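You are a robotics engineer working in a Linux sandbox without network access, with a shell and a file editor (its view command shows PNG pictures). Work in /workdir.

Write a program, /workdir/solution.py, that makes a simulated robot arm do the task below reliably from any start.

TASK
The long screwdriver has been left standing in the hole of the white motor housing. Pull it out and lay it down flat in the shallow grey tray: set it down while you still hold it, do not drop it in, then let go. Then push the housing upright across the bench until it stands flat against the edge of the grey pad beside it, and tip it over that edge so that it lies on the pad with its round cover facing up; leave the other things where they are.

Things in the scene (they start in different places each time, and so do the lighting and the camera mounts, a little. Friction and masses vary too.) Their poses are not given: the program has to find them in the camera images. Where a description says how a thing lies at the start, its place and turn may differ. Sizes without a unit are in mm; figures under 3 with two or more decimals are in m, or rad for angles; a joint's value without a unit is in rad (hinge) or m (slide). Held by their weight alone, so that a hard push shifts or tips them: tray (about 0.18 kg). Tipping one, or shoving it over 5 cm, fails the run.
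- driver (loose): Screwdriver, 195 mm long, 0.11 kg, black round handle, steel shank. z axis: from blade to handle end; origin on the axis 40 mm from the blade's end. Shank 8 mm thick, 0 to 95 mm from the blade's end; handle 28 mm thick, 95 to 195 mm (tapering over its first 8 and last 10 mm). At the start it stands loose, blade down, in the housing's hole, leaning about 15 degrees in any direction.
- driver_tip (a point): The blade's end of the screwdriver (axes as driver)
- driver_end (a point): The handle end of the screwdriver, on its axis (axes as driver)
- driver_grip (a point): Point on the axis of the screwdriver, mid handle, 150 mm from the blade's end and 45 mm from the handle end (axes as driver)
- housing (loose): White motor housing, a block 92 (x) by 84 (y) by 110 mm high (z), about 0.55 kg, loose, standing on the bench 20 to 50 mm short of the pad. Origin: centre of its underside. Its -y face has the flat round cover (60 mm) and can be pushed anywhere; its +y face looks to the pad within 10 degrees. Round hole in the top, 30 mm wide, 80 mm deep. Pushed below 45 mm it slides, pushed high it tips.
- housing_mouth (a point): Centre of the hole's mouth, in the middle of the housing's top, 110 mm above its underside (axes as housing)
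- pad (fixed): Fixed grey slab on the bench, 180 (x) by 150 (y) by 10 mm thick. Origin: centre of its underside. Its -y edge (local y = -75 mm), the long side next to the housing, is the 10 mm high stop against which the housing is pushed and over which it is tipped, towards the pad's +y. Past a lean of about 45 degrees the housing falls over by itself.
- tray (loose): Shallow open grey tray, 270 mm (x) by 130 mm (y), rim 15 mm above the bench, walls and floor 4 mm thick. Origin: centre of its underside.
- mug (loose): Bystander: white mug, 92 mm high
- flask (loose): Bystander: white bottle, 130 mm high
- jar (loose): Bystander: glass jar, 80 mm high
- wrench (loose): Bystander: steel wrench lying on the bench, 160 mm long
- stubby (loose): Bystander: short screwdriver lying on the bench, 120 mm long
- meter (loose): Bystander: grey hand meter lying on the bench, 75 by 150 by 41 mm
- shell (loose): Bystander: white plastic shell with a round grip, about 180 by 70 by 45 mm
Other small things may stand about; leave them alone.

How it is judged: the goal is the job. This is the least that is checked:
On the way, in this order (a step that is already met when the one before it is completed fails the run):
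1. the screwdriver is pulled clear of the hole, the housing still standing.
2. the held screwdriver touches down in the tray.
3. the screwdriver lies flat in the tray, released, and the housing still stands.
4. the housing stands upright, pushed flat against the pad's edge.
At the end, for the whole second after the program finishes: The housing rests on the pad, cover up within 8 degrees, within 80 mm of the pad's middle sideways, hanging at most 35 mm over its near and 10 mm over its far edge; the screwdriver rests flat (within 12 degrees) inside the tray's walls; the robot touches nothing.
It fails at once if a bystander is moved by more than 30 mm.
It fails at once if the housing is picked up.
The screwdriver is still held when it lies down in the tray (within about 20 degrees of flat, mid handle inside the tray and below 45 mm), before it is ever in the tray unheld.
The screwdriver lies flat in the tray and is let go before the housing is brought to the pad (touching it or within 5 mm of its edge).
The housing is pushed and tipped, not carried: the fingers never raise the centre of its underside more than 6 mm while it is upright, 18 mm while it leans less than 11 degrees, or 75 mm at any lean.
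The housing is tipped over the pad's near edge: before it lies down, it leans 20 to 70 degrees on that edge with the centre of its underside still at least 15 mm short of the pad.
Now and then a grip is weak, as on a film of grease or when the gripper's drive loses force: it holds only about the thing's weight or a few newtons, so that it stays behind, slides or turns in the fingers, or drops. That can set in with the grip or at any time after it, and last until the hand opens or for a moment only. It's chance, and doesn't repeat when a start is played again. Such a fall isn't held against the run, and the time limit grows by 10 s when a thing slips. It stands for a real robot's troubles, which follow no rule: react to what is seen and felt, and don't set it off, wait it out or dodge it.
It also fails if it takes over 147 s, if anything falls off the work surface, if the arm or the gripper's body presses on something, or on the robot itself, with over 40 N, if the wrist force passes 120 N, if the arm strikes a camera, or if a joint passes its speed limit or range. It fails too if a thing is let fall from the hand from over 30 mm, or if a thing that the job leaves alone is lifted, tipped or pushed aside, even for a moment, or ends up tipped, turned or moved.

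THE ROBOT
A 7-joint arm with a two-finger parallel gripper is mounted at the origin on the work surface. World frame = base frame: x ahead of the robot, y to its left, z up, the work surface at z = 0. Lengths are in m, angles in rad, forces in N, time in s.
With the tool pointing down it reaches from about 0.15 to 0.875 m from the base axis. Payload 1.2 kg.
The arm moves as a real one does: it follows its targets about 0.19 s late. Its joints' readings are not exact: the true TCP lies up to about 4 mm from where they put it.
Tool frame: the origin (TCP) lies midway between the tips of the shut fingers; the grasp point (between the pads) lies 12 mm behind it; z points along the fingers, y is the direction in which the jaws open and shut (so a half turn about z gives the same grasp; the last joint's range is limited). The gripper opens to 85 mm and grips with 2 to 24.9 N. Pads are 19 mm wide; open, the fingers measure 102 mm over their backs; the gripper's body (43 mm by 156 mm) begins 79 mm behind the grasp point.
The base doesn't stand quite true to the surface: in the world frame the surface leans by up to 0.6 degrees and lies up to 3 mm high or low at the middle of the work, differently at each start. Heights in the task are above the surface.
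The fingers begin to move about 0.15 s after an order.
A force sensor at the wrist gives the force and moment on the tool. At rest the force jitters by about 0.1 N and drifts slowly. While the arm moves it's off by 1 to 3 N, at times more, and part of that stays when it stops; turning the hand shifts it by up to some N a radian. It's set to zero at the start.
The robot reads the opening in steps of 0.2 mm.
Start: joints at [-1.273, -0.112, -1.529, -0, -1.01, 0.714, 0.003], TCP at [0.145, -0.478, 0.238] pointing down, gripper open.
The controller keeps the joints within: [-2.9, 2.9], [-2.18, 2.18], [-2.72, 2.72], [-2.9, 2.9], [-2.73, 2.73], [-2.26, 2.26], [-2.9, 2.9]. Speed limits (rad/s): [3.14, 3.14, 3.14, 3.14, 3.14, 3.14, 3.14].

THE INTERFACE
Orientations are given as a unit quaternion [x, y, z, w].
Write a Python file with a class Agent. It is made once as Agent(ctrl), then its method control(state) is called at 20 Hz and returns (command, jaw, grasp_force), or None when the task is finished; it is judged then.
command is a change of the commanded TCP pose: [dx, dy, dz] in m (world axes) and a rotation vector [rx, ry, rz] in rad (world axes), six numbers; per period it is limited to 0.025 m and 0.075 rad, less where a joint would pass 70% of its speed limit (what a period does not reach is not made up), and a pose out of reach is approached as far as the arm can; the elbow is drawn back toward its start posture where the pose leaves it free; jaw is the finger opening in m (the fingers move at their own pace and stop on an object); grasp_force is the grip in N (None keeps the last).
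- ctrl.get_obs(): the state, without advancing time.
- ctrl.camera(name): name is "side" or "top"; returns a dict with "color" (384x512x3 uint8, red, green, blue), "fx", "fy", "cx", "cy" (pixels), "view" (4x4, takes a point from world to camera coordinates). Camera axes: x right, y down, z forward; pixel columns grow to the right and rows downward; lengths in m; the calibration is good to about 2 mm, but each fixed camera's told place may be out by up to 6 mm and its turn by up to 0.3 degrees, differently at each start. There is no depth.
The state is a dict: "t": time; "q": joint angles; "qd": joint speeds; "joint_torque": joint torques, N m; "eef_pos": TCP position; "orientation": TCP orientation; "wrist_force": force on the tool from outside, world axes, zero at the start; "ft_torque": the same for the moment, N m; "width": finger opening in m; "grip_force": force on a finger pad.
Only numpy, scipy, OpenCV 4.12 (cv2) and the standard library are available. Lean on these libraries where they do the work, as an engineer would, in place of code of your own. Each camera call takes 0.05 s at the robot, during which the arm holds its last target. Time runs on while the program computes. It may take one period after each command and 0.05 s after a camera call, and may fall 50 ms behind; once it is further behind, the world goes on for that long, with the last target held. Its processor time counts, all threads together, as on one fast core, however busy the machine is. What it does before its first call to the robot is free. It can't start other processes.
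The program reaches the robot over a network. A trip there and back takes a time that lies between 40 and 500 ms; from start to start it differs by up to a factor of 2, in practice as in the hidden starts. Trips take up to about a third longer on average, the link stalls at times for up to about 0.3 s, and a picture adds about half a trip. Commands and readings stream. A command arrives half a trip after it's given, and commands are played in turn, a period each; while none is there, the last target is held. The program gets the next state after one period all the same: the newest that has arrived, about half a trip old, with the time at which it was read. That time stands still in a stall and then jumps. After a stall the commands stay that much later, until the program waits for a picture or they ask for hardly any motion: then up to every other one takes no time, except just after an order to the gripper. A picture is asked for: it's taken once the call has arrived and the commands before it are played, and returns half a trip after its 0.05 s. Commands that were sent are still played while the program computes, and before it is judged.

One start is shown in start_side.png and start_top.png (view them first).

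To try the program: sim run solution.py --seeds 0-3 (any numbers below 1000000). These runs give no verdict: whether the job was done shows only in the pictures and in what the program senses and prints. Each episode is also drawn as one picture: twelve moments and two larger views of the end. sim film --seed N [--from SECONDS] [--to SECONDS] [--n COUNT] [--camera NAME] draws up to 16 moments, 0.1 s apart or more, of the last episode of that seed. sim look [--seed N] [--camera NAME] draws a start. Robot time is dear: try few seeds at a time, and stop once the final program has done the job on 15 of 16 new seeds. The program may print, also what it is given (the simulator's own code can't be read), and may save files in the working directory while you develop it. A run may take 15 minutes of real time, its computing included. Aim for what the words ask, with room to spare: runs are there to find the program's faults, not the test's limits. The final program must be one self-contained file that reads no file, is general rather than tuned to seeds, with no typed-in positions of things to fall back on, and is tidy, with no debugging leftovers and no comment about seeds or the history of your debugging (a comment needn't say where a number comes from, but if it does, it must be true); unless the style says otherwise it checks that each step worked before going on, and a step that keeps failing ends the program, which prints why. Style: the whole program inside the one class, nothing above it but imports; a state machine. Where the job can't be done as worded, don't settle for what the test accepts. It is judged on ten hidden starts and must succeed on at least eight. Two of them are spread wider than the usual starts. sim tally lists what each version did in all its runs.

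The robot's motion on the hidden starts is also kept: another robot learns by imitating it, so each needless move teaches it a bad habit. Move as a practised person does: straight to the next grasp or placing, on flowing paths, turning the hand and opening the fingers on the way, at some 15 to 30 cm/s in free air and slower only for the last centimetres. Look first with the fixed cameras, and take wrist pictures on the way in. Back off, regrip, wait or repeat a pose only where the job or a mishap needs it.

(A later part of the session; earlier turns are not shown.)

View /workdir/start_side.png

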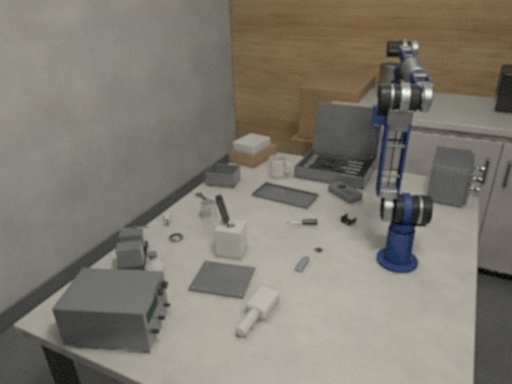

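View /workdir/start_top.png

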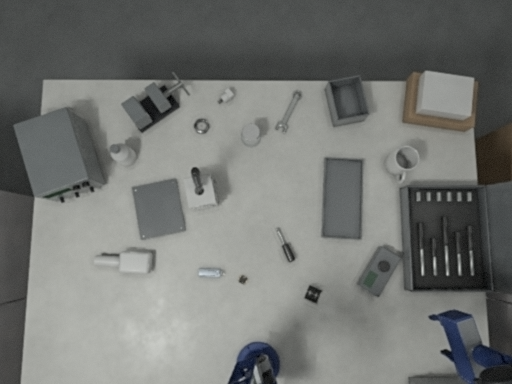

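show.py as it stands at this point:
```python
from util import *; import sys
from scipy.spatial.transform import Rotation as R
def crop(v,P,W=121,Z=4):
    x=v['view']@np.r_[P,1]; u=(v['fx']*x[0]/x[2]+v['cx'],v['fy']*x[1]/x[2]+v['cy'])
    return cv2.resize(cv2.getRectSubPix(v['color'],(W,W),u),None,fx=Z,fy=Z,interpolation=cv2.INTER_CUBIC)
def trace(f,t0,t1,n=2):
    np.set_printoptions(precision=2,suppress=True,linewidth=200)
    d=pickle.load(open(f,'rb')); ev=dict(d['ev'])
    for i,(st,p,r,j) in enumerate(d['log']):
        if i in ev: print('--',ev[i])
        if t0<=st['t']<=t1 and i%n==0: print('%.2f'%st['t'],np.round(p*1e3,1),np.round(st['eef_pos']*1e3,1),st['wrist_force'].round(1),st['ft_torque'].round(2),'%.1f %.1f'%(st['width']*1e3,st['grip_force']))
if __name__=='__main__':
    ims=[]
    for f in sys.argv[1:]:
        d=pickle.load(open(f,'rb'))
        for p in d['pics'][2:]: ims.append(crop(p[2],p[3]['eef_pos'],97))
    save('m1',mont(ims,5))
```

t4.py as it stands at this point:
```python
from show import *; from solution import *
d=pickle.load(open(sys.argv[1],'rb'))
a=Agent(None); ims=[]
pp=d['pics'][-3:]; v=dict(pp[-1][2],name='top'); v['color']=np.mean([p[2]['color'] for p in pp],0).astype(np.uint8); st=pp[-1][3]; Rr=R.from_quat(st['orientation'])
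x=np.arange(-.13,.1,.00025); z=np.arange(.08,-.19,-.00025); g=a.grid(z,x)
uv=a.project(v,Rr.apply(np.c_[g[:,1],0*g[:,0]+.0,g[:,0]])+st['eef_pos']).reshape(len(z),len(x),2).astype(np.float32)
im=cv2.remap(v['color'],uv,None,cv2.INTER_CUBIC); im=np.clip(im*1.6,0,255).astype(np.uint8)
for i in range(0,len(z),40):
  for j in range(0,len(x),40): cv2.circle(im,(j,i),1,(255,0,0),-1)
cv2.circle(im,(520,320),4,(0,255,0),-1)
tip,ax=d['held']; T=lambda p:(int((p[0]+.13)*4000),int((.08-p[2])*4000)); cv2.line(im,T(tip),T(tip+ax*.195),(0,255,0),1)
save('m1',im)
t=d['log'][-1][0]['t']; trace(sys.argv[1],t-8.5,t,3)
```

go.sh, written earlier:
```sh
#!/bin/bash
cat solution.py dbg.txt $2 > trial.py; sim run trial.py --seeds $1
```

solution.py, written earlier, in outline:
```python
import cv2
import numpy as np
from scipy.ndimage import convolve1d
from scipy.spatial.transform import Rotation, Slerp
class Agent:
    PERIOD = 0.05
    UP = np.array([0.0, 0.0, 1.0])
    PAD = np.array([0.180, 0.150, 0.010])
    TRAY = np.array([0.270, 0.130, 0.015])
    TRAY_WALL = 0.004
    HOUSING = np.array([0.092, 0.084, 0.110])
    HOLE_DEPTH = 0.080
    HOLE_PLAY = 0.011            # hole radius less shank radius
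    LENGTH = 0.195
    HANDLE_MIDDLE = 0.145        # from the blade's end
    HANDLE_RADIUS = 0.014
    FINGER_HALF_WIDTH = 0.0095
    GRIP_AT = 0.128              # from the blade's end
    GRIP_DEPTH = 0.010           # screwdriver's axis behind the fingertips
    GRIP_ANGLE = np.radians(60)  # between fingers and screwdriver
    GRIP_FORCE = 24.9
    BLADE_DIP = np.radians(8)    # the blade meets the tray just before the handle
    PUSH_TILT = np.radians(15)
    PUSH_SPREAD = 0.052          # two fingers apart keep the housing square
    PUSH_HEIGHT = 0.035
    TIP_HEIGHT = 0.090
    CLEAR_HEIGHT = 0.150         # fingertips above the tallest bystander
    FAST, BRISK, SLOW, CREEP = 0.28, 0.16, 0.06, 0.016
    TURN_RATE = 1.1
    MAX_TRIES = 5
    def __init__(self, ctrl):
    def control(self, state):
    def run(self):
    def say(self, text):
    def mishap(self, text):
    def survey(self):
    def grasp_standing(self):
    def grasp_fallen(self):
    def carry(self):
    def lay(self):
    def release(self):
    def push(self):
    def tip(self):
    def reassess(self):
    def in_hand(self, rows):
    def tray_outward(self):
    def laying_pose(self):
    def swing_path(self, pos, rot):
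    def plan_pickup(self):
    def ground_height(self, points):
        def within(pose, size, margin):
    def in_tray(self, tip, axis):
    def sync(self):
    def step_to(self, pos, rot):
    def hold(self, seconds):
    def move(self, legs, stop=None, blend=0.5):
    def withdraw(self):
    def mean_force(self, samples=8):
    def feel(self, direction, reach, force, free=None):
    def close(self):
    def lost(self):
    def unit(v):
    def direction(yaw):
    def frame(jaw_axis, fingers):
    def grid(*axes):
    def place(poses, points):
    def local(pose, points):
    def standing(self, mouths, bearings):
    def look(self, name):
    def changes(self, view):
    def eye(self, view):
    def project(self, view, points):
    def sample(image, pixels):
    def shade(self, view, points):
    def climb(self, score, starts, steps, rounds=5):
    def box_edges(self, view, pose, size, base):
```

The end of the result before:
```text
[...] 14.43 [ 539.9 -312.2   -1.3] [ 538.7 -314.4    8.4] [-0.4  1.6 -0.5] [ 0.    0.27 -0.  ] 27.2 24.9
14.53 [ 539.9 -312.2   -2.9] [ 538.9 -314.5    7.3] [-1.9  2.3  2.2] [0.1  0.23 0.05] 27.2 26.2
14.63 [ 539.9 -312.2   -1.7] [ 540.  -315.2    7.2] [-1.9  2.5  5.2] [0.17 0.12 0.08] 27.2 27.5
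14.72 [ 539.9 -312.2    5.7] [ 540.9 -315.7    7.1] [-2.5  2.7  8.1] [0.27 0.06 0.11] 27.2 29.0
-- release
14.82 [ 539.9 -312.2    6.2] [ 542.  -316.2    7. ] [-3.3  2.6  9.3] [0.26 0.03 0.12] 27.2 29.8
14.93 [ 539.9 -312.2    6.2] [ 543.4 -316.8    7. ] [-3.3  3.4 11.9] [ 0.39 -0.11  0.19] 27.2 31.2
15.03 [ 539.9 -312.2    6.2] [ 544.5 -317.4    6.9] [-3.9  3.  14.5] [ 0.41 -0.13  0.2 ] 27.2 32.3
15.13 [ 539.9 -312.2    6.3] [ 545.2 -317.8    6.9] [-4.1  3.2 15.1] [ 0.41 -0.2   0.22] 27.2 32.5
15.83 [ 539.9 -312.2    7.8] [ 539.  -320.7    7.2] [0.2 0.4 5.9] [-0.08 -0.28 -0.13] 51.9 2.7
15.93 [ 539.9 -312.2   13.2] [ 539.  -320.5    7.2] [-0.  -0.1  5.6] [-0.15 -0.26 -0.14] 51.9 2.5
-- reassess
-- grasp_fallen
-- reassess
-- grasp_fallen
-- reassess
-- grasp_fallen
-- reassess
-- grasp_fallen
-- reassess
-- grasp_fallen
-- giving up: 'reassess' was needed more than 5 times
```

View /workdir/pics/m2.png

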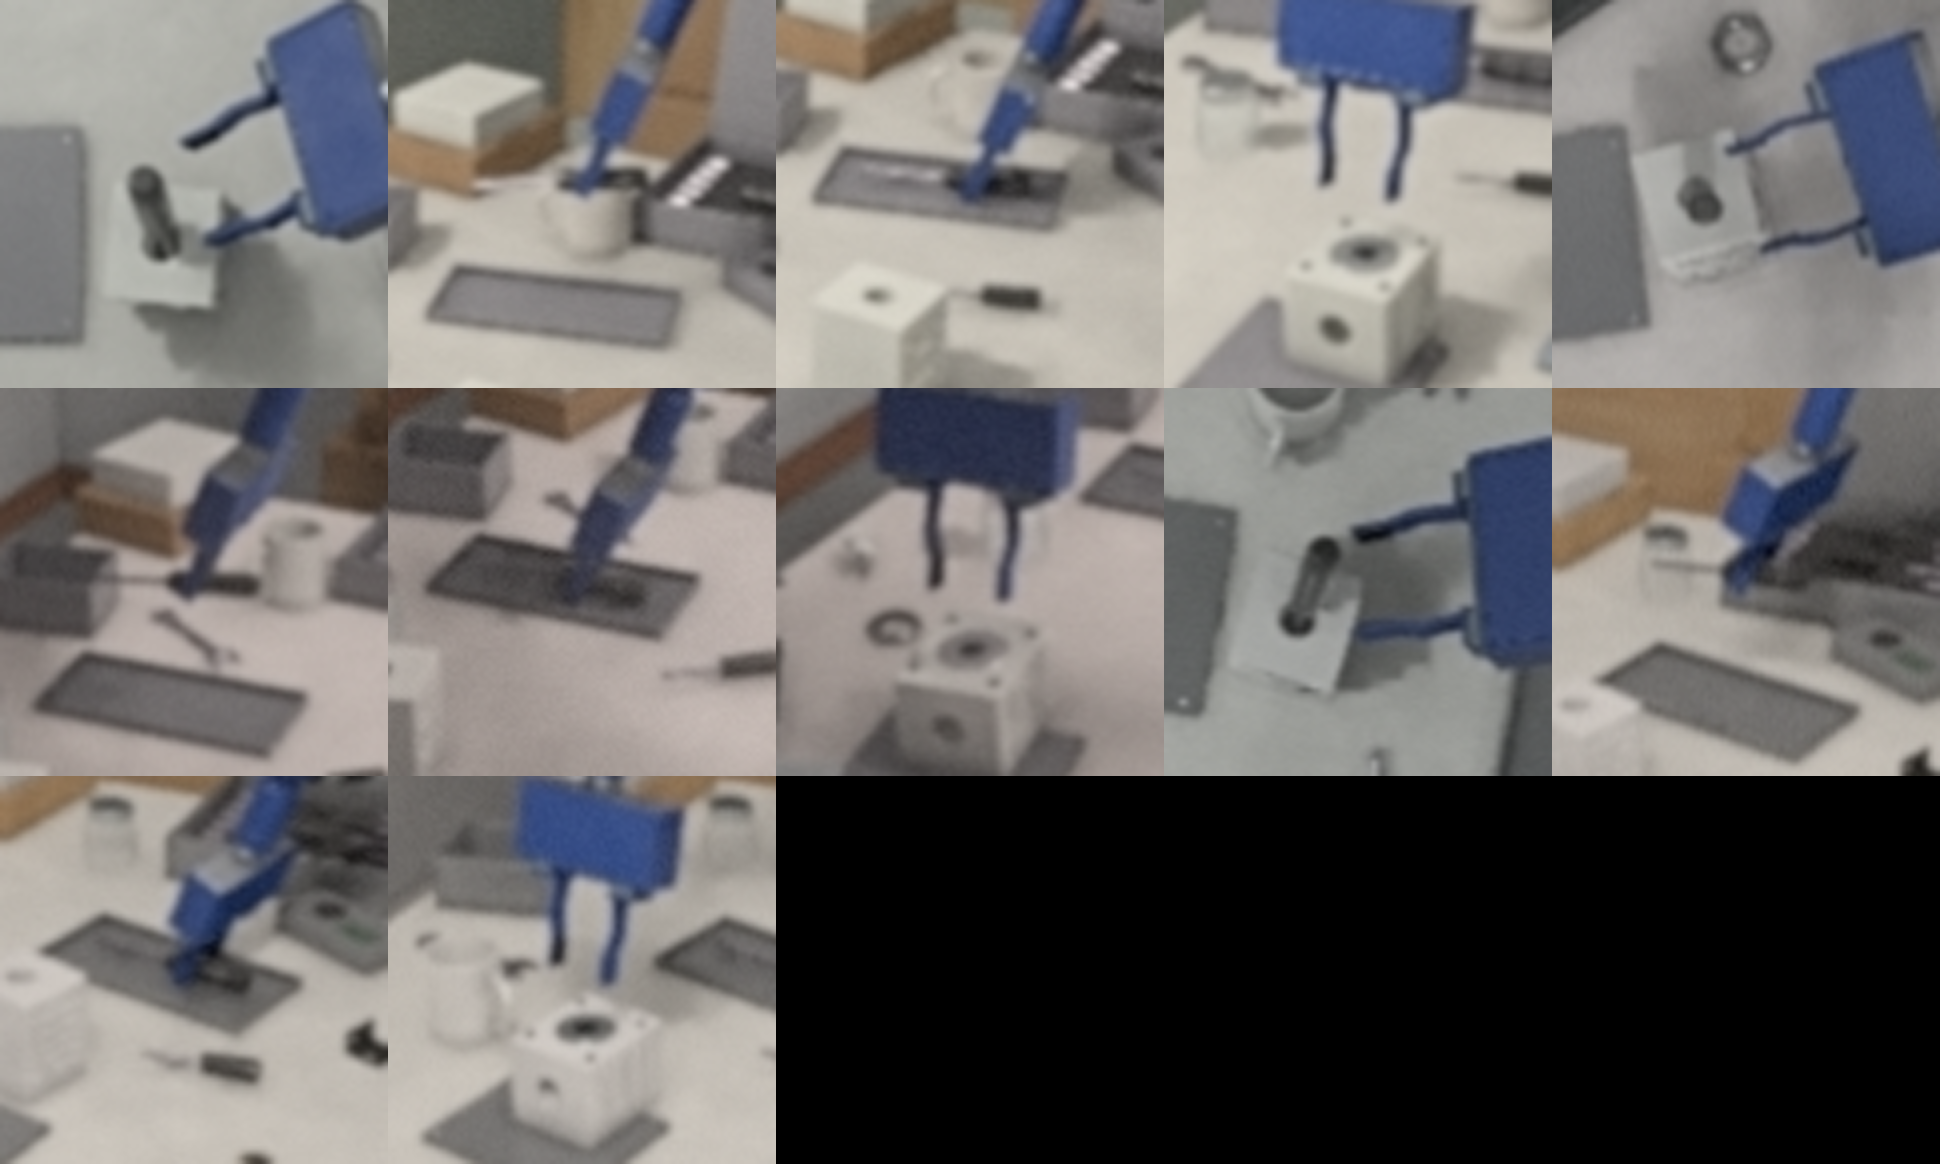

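```bash
cd /workdir; cat > rep.py <<'E'
from show import *; from solution import Agent,Rotation
np.set_printoptions(precision=3,suppress=True,linewidth=200)
class C:
    def camera(s,n): return s.v
    def get_obs(s): return s.o
def replay(f):
    d=pickle.load(open(f,'rb')); c=C(); a=Agent(c)
    def look(k,restore=True):
        p=d['pics'][k]; c.v,c.o=p[2],p[3]; v=a.look(p[1]); a.sync()
        if restore and len(p[4])>1:
            for n in ('held','to_arm'):
                if p[4][n] is not None: setattr(a,n,p[4][n].copy())
        return v
    V=[look(0),look(1)]; a.first_views={v['name']:v for v in V}; a.find_scene(V)
    return d,a,look
def draw(a,v,ctr,lines,W=97,Z=5,img=None):
    c=a.project(v,np.array(ctr)); img=v['color'] if img is None else np.clip(img*150+170,0,255).astype(np.uint8)[...,None].repeat(3,2)
    im=cv2.resize(cv2.getRectSubPix(img,(W,W),tuple(c)),None,fx=Z,fy=Z,interpolation=cv2.INTER_CUBIC)
    T=lambda x:tuple(np.round((a.project(v,np.array(x))-c+W/2)*Z-.5).astype(int))
    for l in lines:
        if np.ndim(l)==1: cv2.circle(im,T(l),2,(255,0,0),-1)
        else: cv2.line(im,T(l[0]),T(l[1]),(0,255,0),1)
    return im
def drv(t,ax): return [t,t+.095*ax,t+.195*ax]
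E
cat > t6.py <<'E'
from rep import *
ims=[]
size=Agent.HOUSING[[0,2,1]]
for f in ['logs/old/r17088_4738.pkl','logs/old/r17083_4739.pkl']+sorted(glob.glob('logs/r1774*')):
    d,a,look=replay(f); V=[look(k) for k in range(5,len(d['pics']))]
    a.lies_on_pad(V[:1])
    places=a.place(a.pad[None],a.grid(np.arange(-.05,.051,.004),np.arange(-.07,.02,.004),[0]))[0]+[0,0,a.pad[2]]
    pose,val=a.climb(lambda p:a.block_score(V[0],p,size,.01),places,[.002,.002,.02]); print('box',a.local(a.pad,np.r_[pose[:2],0])*1e3+[0,20,0],val)
    for v in V:
        ims.append(draw(a,v,np.r_[pose[:2],.05],list(a.place(pose[None],a.box_edges(v,pose,size,.01)[0])[0].reshape(-1,3))+list(a.place(a.pad[None],a.box_edges(v,a.pad,a.PAD,0)[0])[0].reshape(-1,3))+[np.r_[pose[:2],.094]]))
d,a,look=replay('logs/r17809_8132.pkl'); V=[look(5),look(6)]; print(a.find_fallen(V),a.driver,a.tray)
for v in V: ims+=[draw(a,v,np.r_[a.tray[:2],.02],drv(*a.driver)),draw(a,v,np.r_[a.tray[:2],.02],drv(*a.driver),img=a.changes(v)['shade'])]
v=look(4);ims.append(draw(a,v,np.r_[a.tray[:2],.02],list(a.place(a.tray[None],a.box_edges(v,a.tray,a.TRAY,0)[0])[0].reshape(-1,3))))
save('m1',mont(ims,4))
E
python3 t6.py
```

View /workdir/pics/m1.png

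```text
 25.41 s  done: the housing lies cover up, -7 mm aside, 30 mm over the near edge
box [ -7.361 -28.858   0.   ] 4.035038374786279
box [-16.243 -35.778   0.   ] 4.103574275635155
 24.72 s  done: the housing lies cover up, -14 mm aside, 31 mm over the near edge
box [-12.5   -30.044   0.   ] 4.83880612763776
 25.25 s  done: the housing lies cover up, -1 mm aside, 34 mm over the near edge
box [  0.544 -33.911   0.   ] 4.3086465956585425
 25.70 s  done: the housing lies cover up, -15 mm aside, 30 mm over the near edge
box [-17.477 -29.41    0.   ] 3.588748944565193
3.412853073933479 (array([ 0.63 , -0.23 ,  0.051]), array([-1.   ,  0.003,  0.029])) [ 0.574 -0.312  0.07 ]
```

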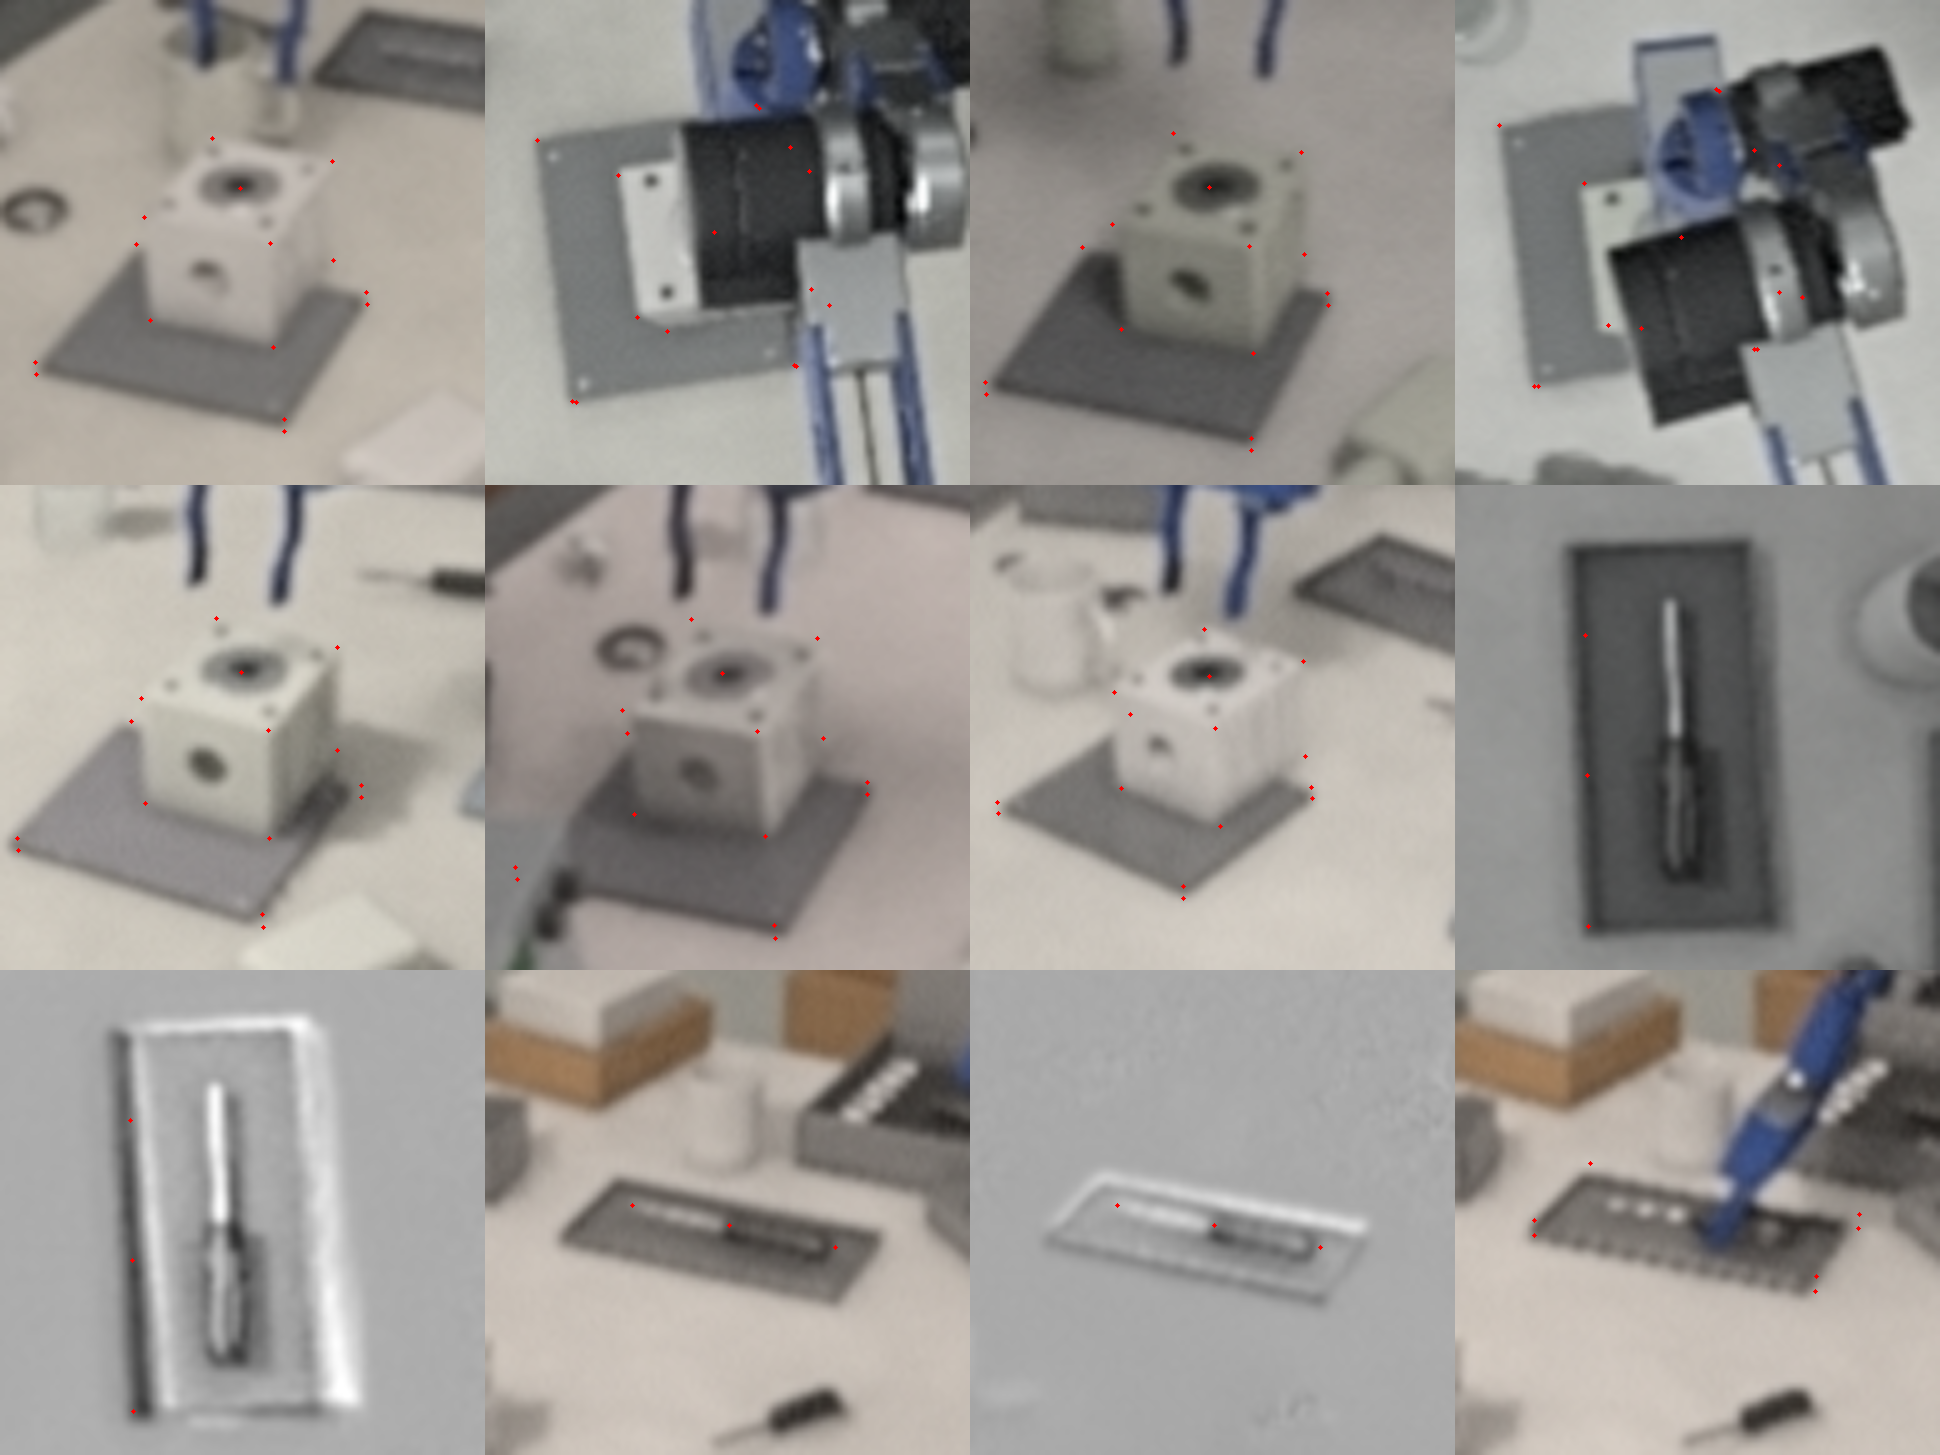

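```bash
cd /workdir; cat > show_hand.txt <<'E'
    def close(s):
        yield from s.hold(.4); s.look('top')
        r=yield from super().close()
        s.look('top')
        return r
    def carry(s):
        eye=s.eye(s.first_views['top']); 
        p=np.array([.5,.3,.6]); y=s.unit(eye-p); z=s.unit(np.cross(y,[1,0,0]))
        if z[1]<0: z=-z
        yield from s.move(s.way_out+[(p,s.frame(y,z),.25)])
        yield from s.hold(.8)
        s.look('top')
        return None
E
./go.sh 2-3 show_hand.txt;  cat > t4.py <<'E'
from rep import *
ims=[]
for f in sys.argv[1:]:
    d,a,look=replay(f)
    for k in (2,3,4):
        v=look(k); o=a.hand_offset(v); print(o*1e3,a.pos*1e3); t,ax=a.driver; h=a.obs['width']/2
        ims.append(draw(a,v,t+.128*ax,[[t+.095*ax,t+.195*ax],t+.128*ax]+list(a.pos+o+a.rot.apply(a.grid([-.0095,.0095],[-h-.004,h+.004],[0]))),W=49,Z=10))
    v=look(5)
    x=np.arange(-.13,.115,.0005); z=np.arange(.08,-.165,-.0005); g=a.grid(z,x)
    uv=a.project(v,a.rot.apply(np.c_[g[:,1],0*g[:,0]+.0,g[:,0]])+a.pos).reshape(len(z),len(x),2).astype(np.float32)
    im=cv2.remap(v['color'],uv,None,cv2.INTER_CUBIC); im=np.clip(im*1.4,0,255).astype(np.uint8)[:490,:490].copy(); im[::20,::20]=(255,0,0); ims.append(im)
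save('m1',mont(ims,4))
E
python3 t4.py $(ls -t logs/r*.pkl|head -2); python3 -c "
from show import *
trace('logs/r17744_8133.pkl',13.6,14.7); trace('logs/r17746_8136.pkl',14.4,15.6)"
```

View /workdir/pics/m1.png

```text
seed 2: ran (15.11 s, 0.23 s of it while the program computed)
  peaks (forces smoothed over 0.04 s; joint_speed as a share of its limit): {'wrist_N': 1.39, 'joint_speed': 0.31}
  printed:
        find_standing {'value': 3.421}
        hand_offset {'value': 0.936, 'offset': [0.008, -0.002, 0.001]}
    logs/r17963_11843.pkl to_arm [-8.5  1.7  0. ] qmax [1.3 0.4 1.9 1.9 1.1 0.9 1.3]
seed 3: ran (14.54 s, 0.11 s of it while the program computed)
  peaks (forces smoothed over 0.04 s; joint_speed as a share of its limit): {'wrist_N': 2.11, 'joint_speed': 0.32}
  printed:
        find_standing {'value': 4.381}
        hand_offset {'value': 0.967, 'offset': [0.003, -0.005, 0.0]}
    logs/r17962_11842.pkl to_arm [-3.   4.7  0. ] qmax [1.3 0.4 1.9 1.9 1.2 1.1 1.3]
seed 2 drawn, picture: /workdir/pics/film_34_2.png
seed 3 drawn, picture: /workdir/pics/film_34_3.png
2 run
[ 8.47 -1.65  0.  ] [623.046 143.917 182.331]
[7.716 0.195 0.   ] [607.884 180.464 147.089]
[ 8.716 -1.67   0.   ] [607.675 180.263 147.074]
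[ 2.966 -4.671  0.   ] [483.788  99.699 170.62 ]
[ 3.02  -4.752  0.   ] [466.163 144.702 149.13 ]
[ 3.019 -4.752  0.   ] [466.229 144.633 149.222]
-- grasp_standing
-- carry
-- lay
13.67 [ 541.4 -275.5    7.5] [ 540.7 -277.7   16.9] [-1.3  0.2 -1.7] [-0.06  0.3   0.02] 27.3 24.9
13.77 [ 541.4 -275.5    5.9] [ 540.7 -277.7   15.2] [-1.9 -0.4 -1.4] [-0.04  0.31  0.  ] 27.3 24.9
13.87 [ 541.4 -275.5    4.3] [ 540.7 -277.7   13.5] [-1.7 -0.1 -1.6] [-0.05  0.27  0.01] 27.3 24.9
13.96 [ 541.4 -275.5    2.7] [ 541.  -277.9   12.4] [-1.7  0.2 -0.7] [-0.02  0.19  0.01] 27.3 24.9
14.07 [ 541.4 -275.5    1.1] [ 541.3 -278.1   11.1] [-2.2  0.4 -0. ] [0.04 0.08 0.03] 27.3 24.9
14.17 [ 541.4 -275.5   -0.5] [ 541.5 -278.2    9.8] [-2.1  0.3  0.6] [ 0.07 -0.03  0.03] 27.3 24.9
14.27 [ 541.4 -275.5   -2.1] [ 541.4 -278.2    8. ] [-2.1  0.5  0.3] [ 0.07 -0.04  0.06] 27.3 24.9
14.37 [ 541.4 -275.5   -3.7] [ 541.3 -278.1    6.8] [-2.9  0.6  4.1] [ 0.18 -0.03  0.08] 27.3 26.7
14.45 [ 541.4 -275.5    2.7] [ 542.2 -278.5    6.7] [-3.6  0.9  6.4] [ 0.24 -0.12  0.13] 27.3 27.9
14.56 [ 541.4 -275.5    5.7] [ 543.6 -279.     6.7] [-3.9  0.6  7.6] [ 0.21 -0.12  0.12] 27.3 28.7
-- release
14.67 [ 541.4 -275.5    5.7] [ 544.6 -279.4    6.6] [-4.6  1.5 11.4] [ 0.38 -0.19  0.2 ] 27.3 30.3
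-- push
-- tip
-- done: the housing lies cover up, -14 mm aside, 31 mm over the near edge
-- grasp_standing
-- carry
-- lay
14.40 [ 444.6 -243.7    5.9] [ 443.6 -246.    18.3] [-2.5 -1.3 -1.7] [ 0.05  0.43 -0.18] 27.3 24.9
14.49 [ 444.6 -243.7    4.3] [ 443.6 -246.    16.7] [-2.8 -1.3 -2. ] [ 0.05  0.42 -0.16] 27.3 24.9
14.60 [ 444.6 -243.7    2.7] [ 443.5 -245.9   14.9] [-3.  -1.2 -2.2] [ 0.06  0.43 -0.16] 27.3 24.9
14.68 [ 444.6 -243.7    1.1] [ 443.5 -245.9   13.5] [-2.9 -1.3 -1.8] [ 0.04  0.43 -0.16] 27.3 24.9
14.77 [ 444.6 -243.7   -0.5] [ 443.5 -245.9   12.2] [-3.  -1.3 -1.8] [ 0.03  0.43 -0.18] 27.3 24.9
14.89 [ 444.6 -243.7   -2.1] [ 443.6 -246.    10.2] [-3.  -1.6 -1.4] [ 0.03  0.4  -0.17] 27.3 24.9
14.99 [ 444.6 -243.7   -3.7] [ 443.9 -246.3    9. ] [-3. -1. -1.] [ 0.02  0.33 -0.18] 27.3 24.9
15.09 [ 444.6 -243.7   -5.3] [ 444.2 -246.4    7.6] [-3.4 -0.9 -0.7] [ 0.02  0.28 -0.16] 27.3 24.9
15.20 [ 444.6 -243.7   -6.9] [ 444.5 -246.6    6.7] [-5.1 -0.3  3.4] [ 0.16  0.23 -0.13] 27.3 26.8
15.29 [ 444.6 -243.7    0.3] [ 445.9 -247.1    6.6] [-5.5 -0.7  5.6] [ 0.08  0.17 -0.13] 27.3 28.1
15.39 [ 444.6 -243.7    5.6] [ 447.1 -247.7    6.5] [-5.4  0.1  8.1] [ 0.18  0.1  -0.07] 27.3 29.5
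-- release
15.49 [ 444.6 -243.7    5.6] [ 448.4 -248.4    6.4] [-6.3  0.3 10.7] [ 0.19  0.05 -0.09] 27.3 30.8
15.59 [ 444.6 -243.7    5.6] [ 449.7 -249.     6.4] [-6.6  0.3 13. ] [ 0.25 -0.01 -0.06] 27.3 32.1
-- push
-- tip
-- done: the housing lies cover up, -15 mm aside, 30 mm over the near edge
```

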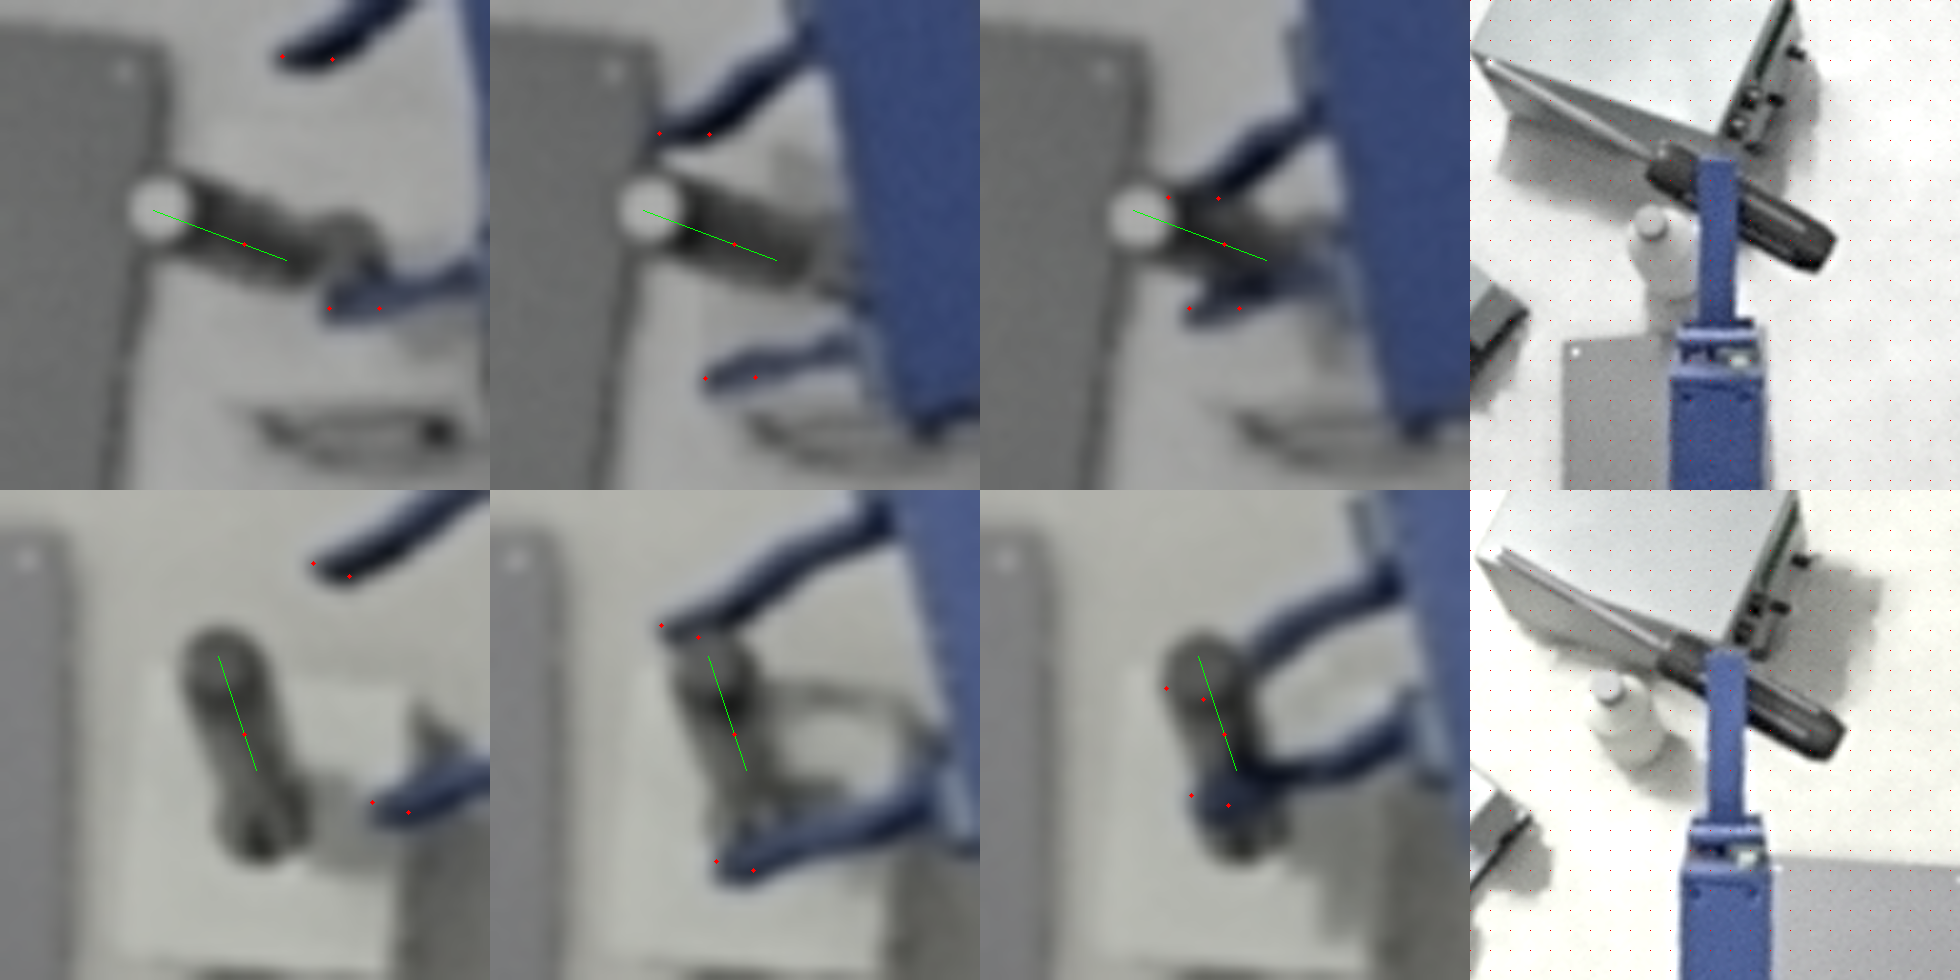

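```bash
cd /workdir; sed -i "s/r=yield from super().close()/r=yield from super().close(); s.sync()/; s/^    def close(s):/    GRIP_DEPTH=.003\n    def close(s):/" show_hand.txt; ./go.sh 2,4 show_hand.txt | grep -v "^  "; python3 t4.py $(ls -t logs/r*.pkl|head -2)
```

View /workdir/pics/m1.png

```text
seed 2: ran (15.03 s, 0.17 s of it while the program computed)
seed 4: ran (15.98 s, 0.16 s of it while the program computed)
seed 2 drawn, picture: /workdir/pics/film_36_2.png
seed 4 drawn, picture: /workdir/pics/film_36_4.png
2 run
[-3.91  -2.953  0.   ] [612.178 152.441 174.281]
[-3.995 -2.05   0.   ] [605.332 198.785 152.316]
[-2.982 -3.015  0.   ] [604.512 200.902 152.687]
[ 9.371 -1.628  0.   ] [624.157 139.137 186.907]
[ 8.658 -0.726  0.   ] [608.134 175.656 152.463]
[ 8.675 -1.666  0.   ] [608.205 175.416 152.454]
```

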